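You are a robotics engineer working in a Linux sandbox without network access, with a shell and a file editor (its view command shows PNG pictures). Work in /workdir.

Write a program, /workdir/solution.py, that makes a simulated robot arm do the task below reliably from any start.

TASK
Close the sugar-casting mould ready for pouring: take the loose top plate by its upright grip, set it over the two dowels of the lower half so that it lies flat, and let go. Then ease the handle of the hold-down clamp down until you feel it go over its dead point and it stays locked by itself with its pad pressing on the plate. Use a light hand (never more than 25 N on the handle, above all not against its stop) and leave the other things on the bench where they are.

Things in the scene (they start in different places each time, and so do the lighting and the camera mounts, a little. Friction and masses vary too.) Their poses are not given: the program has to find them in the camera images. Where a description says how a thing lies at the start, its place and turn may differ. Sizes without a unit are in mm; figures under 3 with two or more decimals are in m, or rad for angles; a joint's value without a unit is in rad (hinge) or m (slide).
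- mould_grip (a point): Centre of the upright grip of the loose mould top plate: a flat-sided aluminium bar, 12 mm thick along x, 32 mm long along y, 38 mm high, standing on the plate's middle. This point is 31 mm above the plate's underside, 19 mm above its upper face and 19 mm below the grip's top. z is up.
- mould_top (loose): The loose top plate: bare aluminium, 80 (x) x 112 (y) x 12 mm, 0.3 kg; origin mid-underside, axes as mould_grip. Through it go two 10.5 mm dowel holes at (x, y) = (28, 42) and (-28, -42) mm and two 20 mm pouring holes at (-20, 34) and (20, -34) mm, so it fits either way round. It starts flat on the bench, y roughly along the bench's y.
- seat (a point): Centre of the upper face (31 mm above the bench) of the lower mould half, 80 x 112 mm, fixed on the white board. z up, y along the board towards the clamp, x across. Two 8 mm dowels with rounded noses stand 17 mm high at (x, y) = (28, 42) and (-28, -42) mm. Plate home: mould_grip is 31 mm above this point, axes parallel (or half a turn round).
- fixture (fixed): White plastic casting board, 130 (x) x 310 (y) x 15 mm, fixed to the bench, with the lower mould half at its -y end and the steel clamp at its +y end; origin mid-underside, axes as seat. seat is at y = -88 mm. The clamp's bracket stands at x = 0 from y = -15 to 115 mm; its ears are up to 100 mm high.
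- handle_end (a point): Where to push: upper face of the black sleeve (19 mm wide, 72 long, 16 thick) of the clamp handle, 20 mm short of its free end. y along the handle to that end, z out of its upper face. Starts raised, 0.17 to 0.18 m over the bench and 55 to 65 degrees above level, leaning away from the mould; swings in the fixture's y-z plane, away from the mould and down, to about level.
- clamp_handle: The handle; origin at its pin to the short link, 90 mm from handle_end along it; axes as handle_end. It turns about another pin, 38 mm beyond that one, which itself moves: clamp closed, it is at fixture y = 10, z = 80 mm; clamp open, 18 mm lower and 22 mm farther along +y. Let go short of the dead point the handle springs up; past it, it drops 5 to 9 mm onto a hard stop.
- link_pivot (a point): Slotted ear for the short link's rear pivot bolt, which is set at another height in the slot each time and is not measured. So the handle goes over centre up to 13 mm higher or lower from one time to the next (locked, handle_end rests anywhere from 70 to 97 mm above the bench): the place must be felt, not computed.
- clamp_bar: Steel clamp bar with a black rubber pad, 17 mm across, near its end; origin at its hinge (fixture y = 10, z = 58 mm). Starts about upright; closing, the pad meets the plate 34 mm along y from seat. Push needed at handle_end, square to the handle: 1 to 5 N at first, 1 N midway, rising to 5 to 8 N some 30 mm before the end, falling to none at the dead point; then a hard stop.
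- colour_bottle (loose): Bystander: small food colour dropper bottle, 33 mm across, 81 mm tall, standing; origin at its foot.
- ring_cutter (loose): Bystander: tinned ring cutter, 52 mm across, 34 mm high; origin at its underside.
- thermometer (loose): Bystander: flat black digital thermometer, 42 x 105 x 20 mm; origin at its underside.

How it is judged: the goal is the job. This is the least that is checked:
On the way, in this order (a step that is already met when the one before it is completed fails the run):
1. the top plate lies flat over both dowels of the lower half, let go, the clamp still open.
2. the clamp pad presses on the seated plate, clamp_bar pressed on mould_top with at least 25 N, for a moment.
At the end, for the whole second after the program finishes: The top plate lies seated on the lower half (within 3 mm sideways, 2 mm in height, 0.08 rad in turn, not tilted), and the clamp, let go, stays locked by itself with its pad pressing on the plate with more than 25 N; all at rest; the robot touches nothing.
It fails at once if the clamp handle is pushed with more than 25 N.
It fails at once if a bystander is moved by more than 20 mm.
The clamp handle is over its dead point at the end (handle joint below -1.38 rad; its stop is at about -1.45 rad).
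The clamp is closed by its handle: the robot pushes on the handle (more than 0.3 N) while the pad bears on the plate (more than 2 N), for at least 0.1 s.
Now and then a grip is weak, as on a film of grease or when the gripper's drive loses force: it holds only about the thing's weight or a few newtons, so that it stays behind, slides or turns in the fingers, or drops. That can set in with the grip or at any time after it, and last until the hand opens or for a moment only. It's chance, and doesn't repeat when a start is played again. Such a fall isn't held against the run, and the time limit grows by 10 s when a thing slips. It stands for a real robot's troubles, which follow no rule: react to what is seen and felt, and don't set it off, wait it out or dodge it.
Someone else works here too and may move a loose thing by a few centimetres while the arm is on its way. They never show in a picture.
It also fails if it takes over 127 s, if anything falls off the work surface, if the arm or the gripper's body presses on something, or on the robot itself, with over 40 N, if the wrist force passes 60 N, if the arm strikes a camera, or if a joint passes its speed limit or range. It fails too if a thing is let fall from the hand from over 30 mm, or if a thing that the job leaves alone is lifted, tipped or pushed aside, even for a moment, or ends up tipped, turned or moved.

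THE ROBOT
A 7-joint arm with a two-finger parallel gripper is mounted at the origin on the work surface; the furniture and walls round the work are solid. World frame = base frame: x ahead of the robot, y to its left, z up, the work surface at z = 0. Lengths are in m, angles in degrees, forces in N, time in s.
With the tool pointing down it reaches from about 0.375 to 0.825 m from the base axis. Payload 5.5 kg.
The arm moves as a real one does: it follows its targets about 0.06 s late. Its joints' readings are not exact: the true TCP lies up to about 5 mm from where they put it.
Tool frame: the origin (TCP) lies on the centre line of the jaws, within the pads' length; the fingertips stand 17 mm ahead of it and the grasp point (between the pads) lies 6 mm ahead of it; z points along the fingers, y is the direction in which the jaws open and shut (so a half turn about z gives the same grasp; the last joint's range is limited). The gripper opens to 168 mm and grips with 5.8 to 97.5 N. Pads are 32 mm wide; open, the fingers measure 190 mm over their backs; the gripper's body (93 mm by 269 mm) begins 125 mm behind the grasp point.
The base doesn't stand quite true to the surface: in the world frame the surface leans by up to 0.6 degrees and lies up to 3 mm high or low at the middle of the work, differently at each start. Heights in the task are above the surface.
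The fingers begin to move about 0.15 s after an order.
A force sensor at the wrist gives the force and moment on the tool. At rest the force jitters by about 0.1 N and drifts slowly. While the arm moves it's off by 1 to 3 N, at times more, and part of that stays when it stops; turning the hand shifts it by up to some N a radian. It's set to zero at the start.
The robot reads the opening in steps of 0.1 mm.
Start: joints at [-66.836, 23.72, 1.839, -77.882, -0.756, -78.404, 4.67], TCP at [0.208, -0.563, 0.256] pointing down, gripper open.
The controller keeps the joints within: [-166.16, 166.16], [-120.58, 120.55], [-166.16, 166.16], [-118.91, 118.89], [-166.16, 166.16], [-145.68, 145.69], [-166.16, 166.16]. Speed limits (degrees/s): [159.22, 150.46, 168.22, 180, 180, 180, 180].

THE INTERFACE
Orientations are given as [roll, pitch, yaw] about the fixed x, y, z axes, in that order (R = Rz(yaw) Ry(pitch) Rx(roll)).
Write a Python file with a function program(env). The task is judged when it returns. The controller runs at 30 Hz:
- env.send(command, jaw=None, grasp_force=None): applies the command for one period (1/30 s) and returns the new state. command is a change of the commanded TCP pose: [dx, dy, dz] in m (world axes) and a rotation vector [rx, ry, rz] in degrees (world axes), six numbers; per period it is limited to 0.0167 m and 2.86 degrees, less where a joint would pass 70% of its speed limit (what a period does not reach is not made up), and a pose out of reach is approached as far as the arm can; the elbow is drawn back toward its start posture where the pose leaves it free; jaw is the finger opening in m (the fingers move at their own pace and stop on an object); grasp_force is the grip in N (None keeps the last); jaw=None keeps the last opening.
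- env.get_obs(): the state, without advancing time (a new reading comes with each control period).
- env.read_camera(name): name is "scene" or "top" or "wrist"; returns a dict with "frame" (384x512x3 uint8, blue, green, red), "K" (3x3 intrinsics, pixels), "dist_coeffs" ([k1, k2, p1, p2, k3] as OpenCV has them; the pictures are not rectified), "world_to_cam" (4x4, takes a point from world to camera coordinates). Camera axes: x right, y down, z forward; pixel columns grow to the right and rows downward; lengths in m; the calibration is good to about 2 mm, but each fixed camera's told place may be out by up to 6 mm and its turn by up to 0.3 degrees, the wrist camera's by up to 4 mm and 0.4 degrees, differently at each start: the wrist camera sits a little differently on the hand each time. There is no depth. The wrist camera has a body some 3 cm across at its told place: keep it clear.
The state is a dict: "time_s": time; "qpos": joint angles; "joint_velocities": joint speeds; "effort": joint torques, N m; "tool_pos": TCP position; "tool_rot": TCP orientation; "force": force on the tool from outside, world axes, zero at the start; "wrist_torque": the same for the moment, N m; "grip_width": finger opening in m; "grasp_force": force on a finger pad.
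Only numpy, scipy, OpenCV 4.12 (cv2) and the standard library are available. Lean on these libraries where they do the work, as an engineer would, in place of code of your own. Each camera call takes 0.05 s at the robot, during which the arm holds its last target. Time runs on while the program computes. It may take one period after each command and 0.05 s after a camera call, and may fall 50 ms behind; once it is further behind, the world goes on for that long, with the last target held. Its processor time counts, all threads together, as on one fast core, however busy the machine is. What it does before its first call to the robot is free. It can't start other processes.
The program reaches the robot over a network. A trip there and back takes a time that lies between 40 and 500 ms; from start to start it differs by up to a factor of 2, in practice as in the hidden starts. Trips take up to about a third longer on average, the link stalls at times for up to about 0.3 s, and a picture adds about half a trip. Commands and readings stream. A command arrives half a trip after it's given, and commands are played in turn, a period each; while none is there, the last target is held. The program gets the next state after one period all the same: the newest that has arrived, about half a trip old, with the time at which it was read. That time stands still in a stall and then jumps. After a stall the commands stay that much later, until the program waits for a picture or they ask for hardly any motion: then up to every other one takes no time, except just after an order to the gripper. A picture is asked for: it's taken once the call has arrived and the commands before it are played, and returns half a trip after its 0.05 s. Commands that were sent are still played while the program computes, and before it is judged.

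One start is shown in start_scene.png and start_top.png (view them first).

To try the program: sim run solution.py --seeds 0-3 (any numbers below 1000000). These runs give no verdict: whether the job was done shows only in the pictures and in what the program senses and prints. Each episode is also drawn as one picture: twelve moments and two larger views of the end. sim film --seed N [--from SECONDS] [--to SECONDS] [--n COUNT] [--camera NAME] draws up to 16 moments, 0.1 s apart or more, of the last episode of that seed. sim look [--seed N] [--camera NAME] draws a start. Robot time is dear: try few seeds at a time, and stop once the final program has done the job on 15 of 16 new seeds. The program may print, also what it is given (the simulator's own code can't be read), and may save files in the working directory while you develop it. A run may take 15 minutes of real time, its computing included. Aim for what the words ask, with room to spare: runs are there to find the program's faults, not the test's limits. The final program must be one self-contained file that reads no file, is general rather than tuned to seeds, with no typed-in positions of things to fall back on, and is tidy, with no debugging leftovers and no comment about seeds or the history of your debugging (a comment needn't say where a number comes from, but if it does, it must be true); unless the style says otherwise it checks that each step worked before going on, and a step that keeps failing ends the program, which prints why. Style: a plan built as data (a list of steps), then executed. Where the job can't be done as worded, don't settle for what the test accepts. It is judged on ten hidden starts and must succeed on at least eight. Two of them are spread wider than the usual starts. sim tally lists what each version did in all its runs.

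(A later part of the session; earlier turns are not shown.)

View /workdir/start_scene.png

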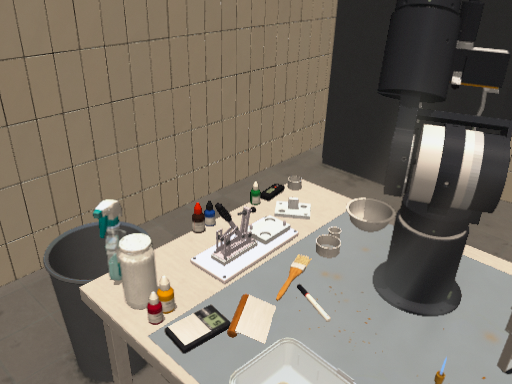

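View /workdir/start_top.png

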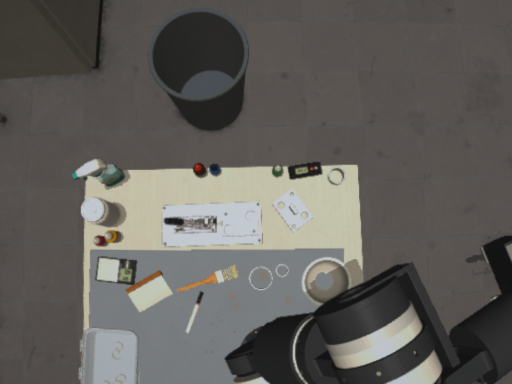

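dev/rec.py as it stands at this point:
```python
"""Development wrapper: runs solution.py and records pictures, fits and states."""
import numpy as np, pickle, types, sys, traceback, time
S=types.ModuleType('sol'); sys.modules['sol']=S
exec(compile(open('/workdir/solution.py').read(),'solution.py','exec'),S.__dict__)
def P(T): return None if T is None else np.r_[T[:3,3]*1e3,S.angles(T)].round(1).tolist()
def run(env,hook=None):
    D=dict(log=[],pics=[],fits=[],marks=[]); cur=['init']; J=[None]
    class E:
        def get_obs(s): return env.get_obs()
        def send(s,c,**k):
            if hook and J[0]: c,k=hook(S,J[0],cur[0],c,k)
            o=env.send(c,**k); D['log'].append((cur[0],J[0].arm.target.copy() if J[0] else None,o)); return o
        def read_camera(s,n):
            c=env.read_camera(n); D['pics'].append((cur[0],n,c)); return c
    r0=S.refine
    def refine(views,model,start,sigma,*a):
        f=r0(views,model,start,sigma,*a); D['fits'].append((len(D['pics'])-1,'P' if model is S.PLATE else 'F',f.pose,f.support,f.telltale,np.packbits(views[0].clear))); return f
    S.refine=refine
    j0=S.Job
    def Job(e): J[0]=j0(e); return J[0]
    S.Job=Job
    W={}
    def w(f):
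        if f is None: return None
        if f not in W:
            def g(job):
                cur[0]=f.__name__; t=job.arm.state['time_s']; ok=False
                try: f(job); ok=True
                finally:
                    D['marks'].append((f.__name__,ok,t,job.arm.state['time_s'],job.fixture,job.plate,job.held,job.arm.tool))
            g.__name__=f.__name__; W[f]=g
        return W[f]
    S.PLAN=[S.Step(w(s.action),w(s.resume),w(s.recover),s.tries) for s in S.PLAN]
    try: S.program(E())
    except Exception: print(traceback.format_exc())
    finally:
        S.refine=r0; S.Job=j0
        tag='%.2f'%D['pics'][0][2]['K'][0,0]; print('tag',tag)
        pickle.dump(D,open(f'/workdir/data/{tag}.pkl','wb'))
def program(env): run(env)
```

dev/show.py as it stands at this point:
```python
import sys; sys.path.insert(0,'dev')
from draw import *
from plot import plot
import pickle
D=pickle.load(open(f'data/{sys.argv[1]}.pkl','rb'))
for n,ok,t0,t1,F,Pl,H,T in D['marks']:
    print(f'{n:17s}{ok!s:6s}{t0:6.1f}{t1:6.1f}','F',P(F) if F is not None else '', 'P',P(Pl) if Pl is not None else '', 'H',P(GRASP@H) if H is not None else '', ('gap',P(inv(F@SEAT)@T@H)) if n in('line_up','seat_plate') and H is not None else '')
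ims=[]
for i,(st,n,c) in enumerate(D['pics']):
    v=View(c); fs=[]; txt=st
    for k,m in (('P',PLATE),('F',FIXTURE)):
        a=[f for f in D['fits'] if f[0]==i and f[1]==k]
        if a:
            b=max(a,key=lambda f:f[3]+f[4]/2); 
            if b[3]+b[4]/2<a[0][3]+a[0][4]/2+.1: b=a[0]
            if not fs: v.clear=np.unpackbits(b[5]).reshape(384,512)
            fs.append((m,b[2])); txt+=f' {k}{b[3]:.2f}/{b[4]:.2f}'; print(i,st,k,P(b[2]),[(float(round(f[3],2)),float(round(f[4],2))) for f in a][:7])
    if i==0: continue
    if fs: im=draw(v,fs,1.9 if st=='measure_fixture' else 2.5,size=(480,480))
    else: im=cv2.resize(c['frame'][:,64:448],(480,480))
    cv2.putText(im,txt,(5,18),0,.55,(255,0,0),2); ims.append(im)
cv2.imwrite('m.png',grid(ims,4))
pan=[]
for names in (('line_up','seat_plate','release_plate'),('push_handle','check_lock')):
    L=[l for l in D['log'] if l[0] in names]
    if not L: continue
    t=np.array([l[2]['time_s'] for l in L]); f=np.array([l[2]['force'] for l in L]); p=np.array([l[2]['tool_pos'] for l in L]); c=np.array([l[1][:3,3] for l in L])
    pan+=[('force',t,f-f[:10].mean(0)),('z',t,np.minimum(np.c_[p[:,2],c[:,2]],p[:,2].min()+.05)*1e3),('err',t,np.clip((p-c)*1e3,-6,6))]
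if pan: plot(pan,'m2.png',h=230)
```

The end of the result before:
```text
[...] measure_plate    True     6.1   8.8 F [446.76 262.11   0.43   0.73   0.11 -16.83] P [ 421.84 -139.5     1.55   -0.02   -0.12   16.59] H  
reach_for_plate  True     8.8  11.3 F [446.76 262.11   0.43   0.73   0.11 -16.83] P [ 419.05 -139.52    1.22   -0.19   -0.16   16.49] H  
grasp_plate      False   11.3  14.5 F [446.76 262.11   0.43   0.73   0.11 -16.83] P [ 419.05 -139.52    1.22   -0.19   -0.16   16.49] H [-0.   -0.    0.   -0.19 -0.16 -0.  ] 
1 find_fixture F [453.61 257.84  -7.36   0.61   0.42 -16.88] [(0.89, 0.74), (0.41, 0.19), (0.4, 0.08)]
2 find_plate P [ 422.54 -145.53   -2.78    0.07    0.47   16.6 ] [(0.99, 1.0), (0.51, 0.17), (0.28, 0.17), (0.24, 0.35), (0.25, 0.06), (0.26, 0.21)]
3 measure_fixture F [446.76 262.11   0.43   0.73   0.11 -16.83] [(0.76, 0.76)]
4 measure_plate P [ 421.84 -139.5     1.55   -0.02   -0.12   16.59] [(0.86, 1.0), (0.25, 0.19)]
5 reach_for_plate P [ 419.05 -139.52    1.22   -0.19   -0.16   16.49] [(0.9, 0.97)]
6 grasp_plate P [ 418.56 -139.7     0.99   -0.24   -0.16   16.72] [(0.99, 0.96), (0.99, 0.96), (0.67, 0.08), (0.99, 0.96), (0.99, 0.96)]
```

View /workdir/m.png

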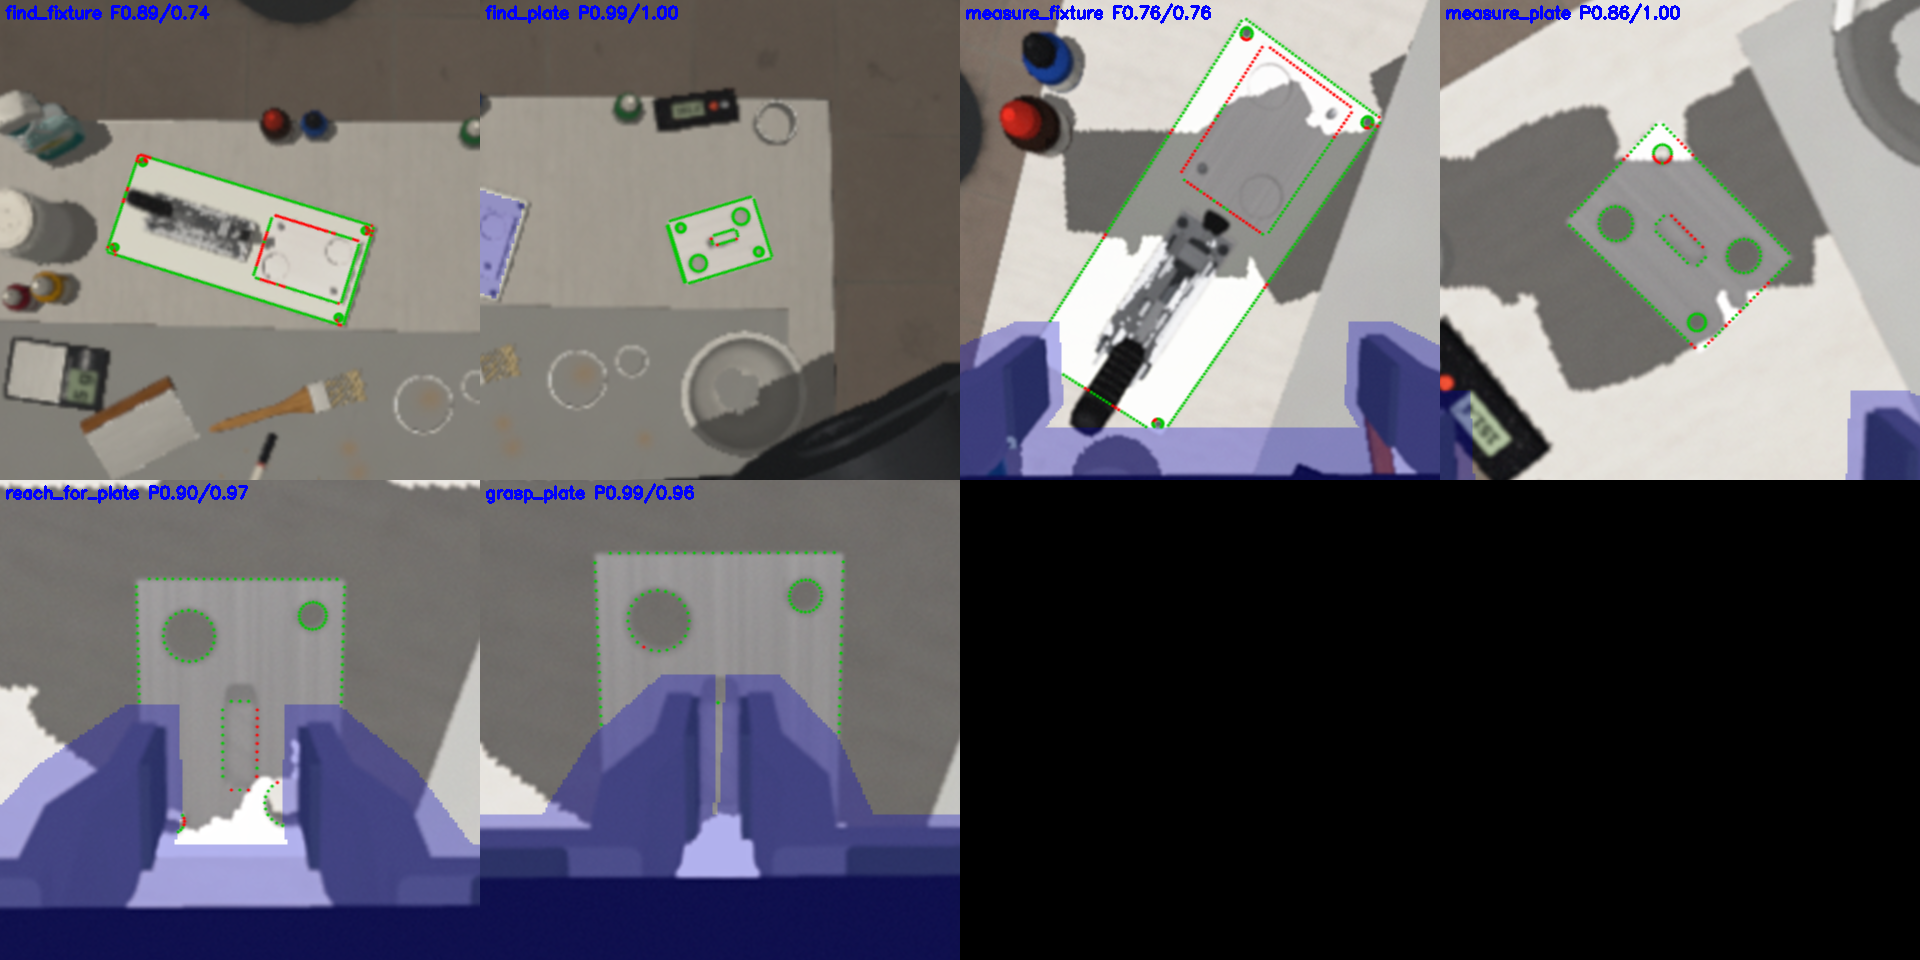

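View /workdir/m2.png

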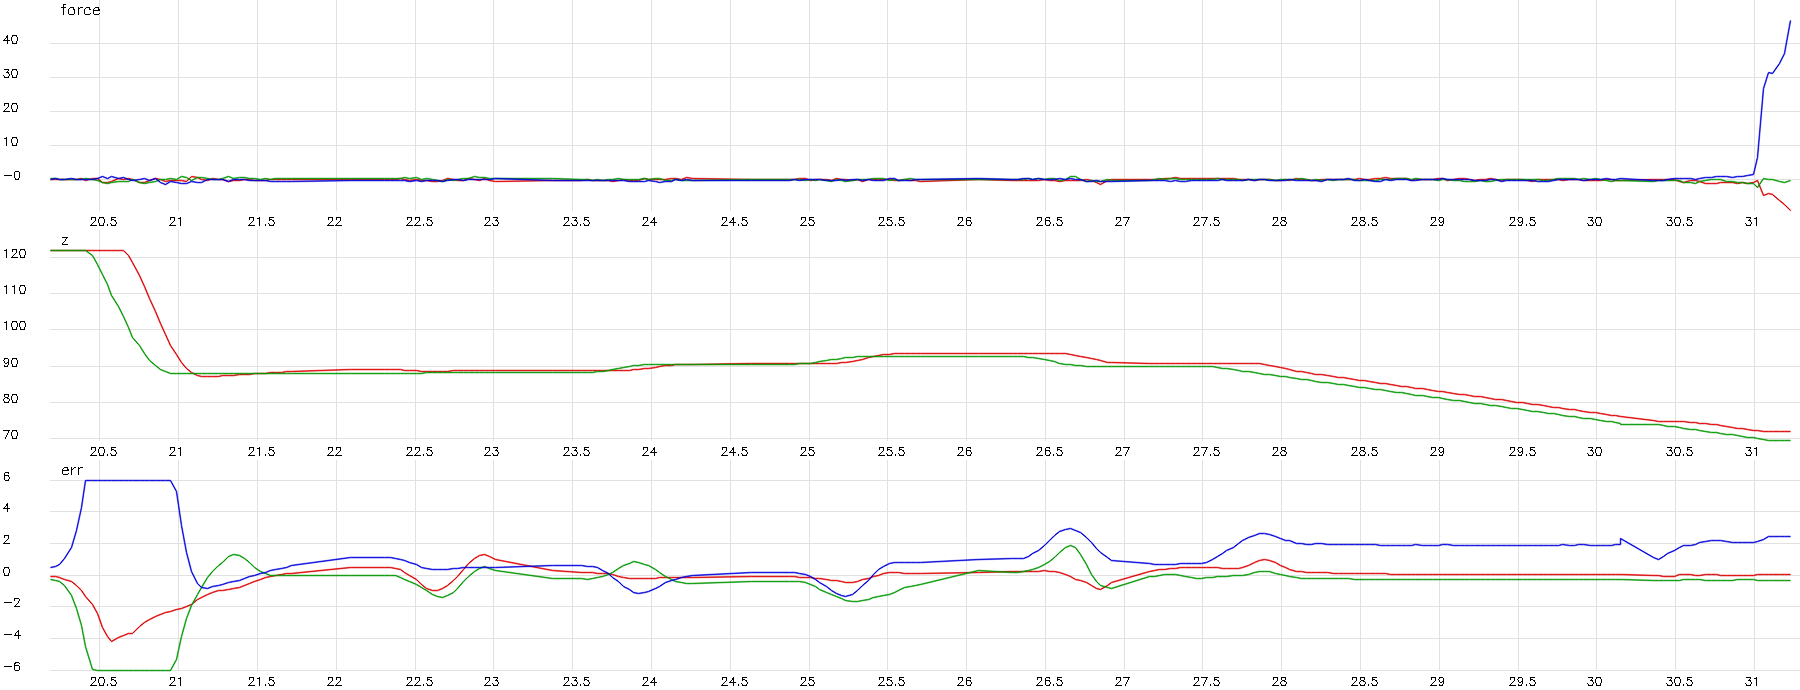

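```bash
cd /workdir; sed -i 's/def refine(views,model,start,sigma,\*a):/def refine(views,model,start,sigma,*a,**k):/; s/f=r0(views,model,start,sigma,\*a);/f=r0(views,model,start,sigma,*a,**k);/; s/np.packbits(views\[0\].clear)))/np.packbits(views[0].clear),views[0].from_world))/' dev/rec.py
sed -i 's/if not fs: v.clear=np.unpackbits(b\[5\]).reshape(384,512)/if not fs: v.clear=np.unpackbits(b[5]).reshape(384,512); v.from_world=b[6]/' dev/show.py
sim run dev/rec.py --seeds 0;  python3 dev/show.py 306.88
```

View /workdir/m.png

View /workdir/m2.png

```text
seed 0: ran (71.19 s, 3.3 s of it while the program computed)
  peaks (forces smoothed over 0.04 s; joint_speed as a share of its limit): {'wrist_N': 17.38, 'joint_speed': 0.57}
  printed:
    seat_plate failed: the hand ran into something
    The plate is seated and the clamp is locked.
    tag 306.88
seed 0 drawn, picture: /workdir/pics/film_5_0.png
1 run
find_fixture     True     0.0   0.0 F [453.61 257.84  -7.36   0.     0.   -16.88] P  H  
find_plate       True     0.0   0.0 F [453.61 257.84  -7.36   0.     0.   -16.88] P [ 422.55 -145.54   -2.74    0.      0.     16.62] H  
measure_fixture  True     0.0   6.2 F [446.77 262.11   0.51   0.68   0.02 -16.85] P [ 422.55 -145.54   -2.74    0.      0.     16.62] H  
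measure_plate    True     6.2   8.8 F [446.77 262.11   0.51   0.68   0.02 -16.85] P [ 421.85 -139.53    1.7    -0.03   -0.12   16.58] H  
reach_for_plate  True     8.8  11.3 F [446.77 262.11   0.51   0.68   0.02 -16.85] P [ 419.01 -139.51    1.21   -0.17   -0.13   16.56] H  
grasp_plate      True    11.3  14.5 F [446.77 262.11   0.51   0.68   0.02 -16.85] P [ 419.01 -139.51    1.21   -0.17   -0.13   16.56] H [-0.   -0.01 -0.46 -0.08 -0.18  0.24] 
lift_plate       True    14.5  17.4 F [446.77 262.11   0.51   0.68   0.02 -16.85] P [ 419.01 -139.51    1.21   -0.17   -0.13   16.56] H [-0.   -0.01 -0.46 -0.08 -0.18  0.24] 
carry_plate      True    17.4  20.1 F [446.77 262.11   0.51   0.68   0.02 -16.85] P [ 419.01 -139.51    1.21   -0.17   -0.13   16.56] H [-0.   -0.01 -0.46 -0.08 -0.18  0.24] 
line_up          True    20.1  24.1 F [448.27 260.68   1.91   0.52   0.02 -16.76] P [ 419.01 -139.51    1.21   -0.17   -0.13   16.56] H [-0.   -0.01 -0.46 -0.08 -0.18  0.24] ('gap', array([ 0.05, -0.29, 23.87, -0.66, -0.21, -0.02]))
seat_plate       False   24.1  28.5 F [448.27 260.68   1.91   0.52   0.02 -16.76] P [ 419.01 -139.51    1.21   -0.17   -0.13   16.56] H [-0.   -0.01 -0.46 -0.08 -0.18  0.24] ('gap', array([-0.32,  0.17, 24.12, -0.56, -0.18, -0.02]))
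line_up          True    28.5  35.3 F [448.29 260.62   1.27   0.27   0.03 -16.78] P [ 419.01 -139.51    1.21   -0.17   -0.13   16.56] H [ -1.03  -0.08 -18.41  -0.13  -0.16  -0.18] ('gap', array([ 0.49,  0.36, 24.41, -0.4 , -0.19, -0.05]))
seat_plate       True    35.3  41.2 F [448.29 260.62   1.27   0.27   0.03 -16.78] P [ 419.01 -139.51    1.21   -0.17   -0.13   16.56] H [ -1.03  -0.08 -18.41  -0.13  -0.16  -0.18] ('gap', array([ 0.14, -0.35, -5.86, -0.47, -0.17, -0.  ]))
release_plate    True    41.2  43.4 F [448.29 260.62   1.27   0.27   0.03 -16.78] P [422.85 176.23  31.85   0.27   0.03 -16.78] H [ -1.03  -0.08 -18.41  -0.13  -0.16  -0.18] 
reach_for_handle True    43.4  49.9 F [448.29 260.62   1.27   0.27   0.03 -16.78] P [422.85 176.23  31.85   0.27   0.03 -16.78] H [ -1.03  -0.08 -18.41  -0.13  -0.16  -0.18] 
push_handle      True    49.9  66.2 F [448.29 260.62   1.27   0.27   0.03 -16.78] P [422.85 176.23  31.85   0.27   0.03 -16.78] H [ -1.03  -0.08 -18.41  -0.13  -0.16  -0.18] 
check_lock       True    66.2  69.7 F [448.29 260.62   1.27   0.27   0.03 -16.78] P [422.85 176.23  31.85   0.27   0.03 -16.78] H [ -1.03  -0.08 -18.41  -0.13  -0.16  -0.18] 
1 find_fixture F [453.61 257.84  -7.36   0.61   0.42 -16.88] [(0.89, 0.74), (0.41, 0.19), (0.4, 0.08)]
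2 find_plate P [ 422.55 -145.54   -2.74    0.06    0.47   16.62] [(0.99, 1.0), (0.52, 0.17), (0.3, 0.17), (0.23, 0.35), (0.25, 0.08), (0.24, 0.17)]
3 measure_fixture F [446.77 262.11   0.51   0.68   0.02 -16.85] [(0.75, 0.78)]
4 measure_plate P [ 421.85 -139.53    1.7    -0.03   -0.12   16.58] [(0.86, 1.0), (0.28, 0.21)]
5 reach_for_plate P [ 419.01 -139.51    1.21   -0.17   -0.13   16.56] [(0.92, 1.0)]
6 grasp_plate P [ 418.52 -139.69    1.08   -0.13   -0.16   16.8 ] [(0.98, 0.92), (0.98, 0.92), (0.68, 0.12), (0.99, 0.96), (0.98, 0.92), (0.97, 0.96)]
7 lift_plate P [ 419.08 -140.02   21.24   -0.09   -0.17   16.77] [(0.96, 0.83), (0.96, 0.83), (0.67, 0.08), (0.96, 0.83), (0.96, 0.83), (0.96, 0.83)]
8 carry_plate P [412.62 149.29  95.35  17.39   0.08 -17.15] [(0.65, 0.46), (0.63, 0.38), (0.68, 0.25), (0.66, 0.42), (0.7, 0.83), (0.65, 0.5)]
9 line_up P [420.54 174.84  53.79  -0.09  -0.19 -17.07] [(0.67, 0.62), (0.61, 0.5), (0.62, 0.83), (0.61, 0.83), (0.64, 0.83), (0.54, 0.67)]
9 line_up F [448.27 260.65   1.86   0.59   0.02 -16.78] [(0.97, 1.0)]
10 line_up P [422.3  174.28  54.25  -0.07  -0.23 -17.22] [(0.75, 0.67), (0.75, 0.62), (0.72, 0.79), (0.69, 0.79), (0.61, 0.5), (0.69, 0.75)]
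10 line_up F [448.27 260.68   1.91   0.52   0.02 -16.76] [(0.97, 1.0)]
11 line_up P [421.79 174.32  46.66  -0.34  -0.19 -16.94] [(0.73, 0.75), (0.73, 0.79), (0.65, 0.46), (0.67, 0.67), (0.78, 0.83), (0.41, 0.79)]
11 line_up F [448.23 260.59   1.71   0.45   0.02 -16.76] [(0.98, 1.0)]
12 line_up P [423.65 175.47  57.96  -0.18  -0.3  -16.71] [(0.6, 0.62), (0.57, 0.5), (0.57, 0.5), (0.66, 0.46), (0.61, 0.58), (0.57, 0.67)]
12 line_up F [448.31 260.72   1.56   0.39   0.02 -16.77] [(0.97, 1.0)]
13 line_up P [422.28 176.08  56.45  -0.35  -0.25 -16.76] [(0.59, 0.54), (0.61, 0.54), (0.61, 0.67), (0.53, 0.71), (0.62, 0.58), (0.6, 0.67)]
13 line_up F [448.29 260.65   1.42   0.33   0.02 -16.78] [(0.97, 1.0)]
14 line_up P [421.51 175.97  45.57  -3.52  -0.01 -16.89] [(0.57, 0.67), (0.77, 0.88), (0.62, 0.79), (0.75, 0.92), (0.75, 0.83), (0.61, 0.54)]
14 line_up F [448.29 260.62   1.27   0.27   0.03 -16.78] [(0.97, 1.0)]
15 release_plate P [424.38 177.16  32.75   0.23   0.52 -16.6 ] [(0.66, 0.6), (0.67, 0.6), (0.65, 0.57), (0.66, 0.63), (0.67, 0.6)]
```

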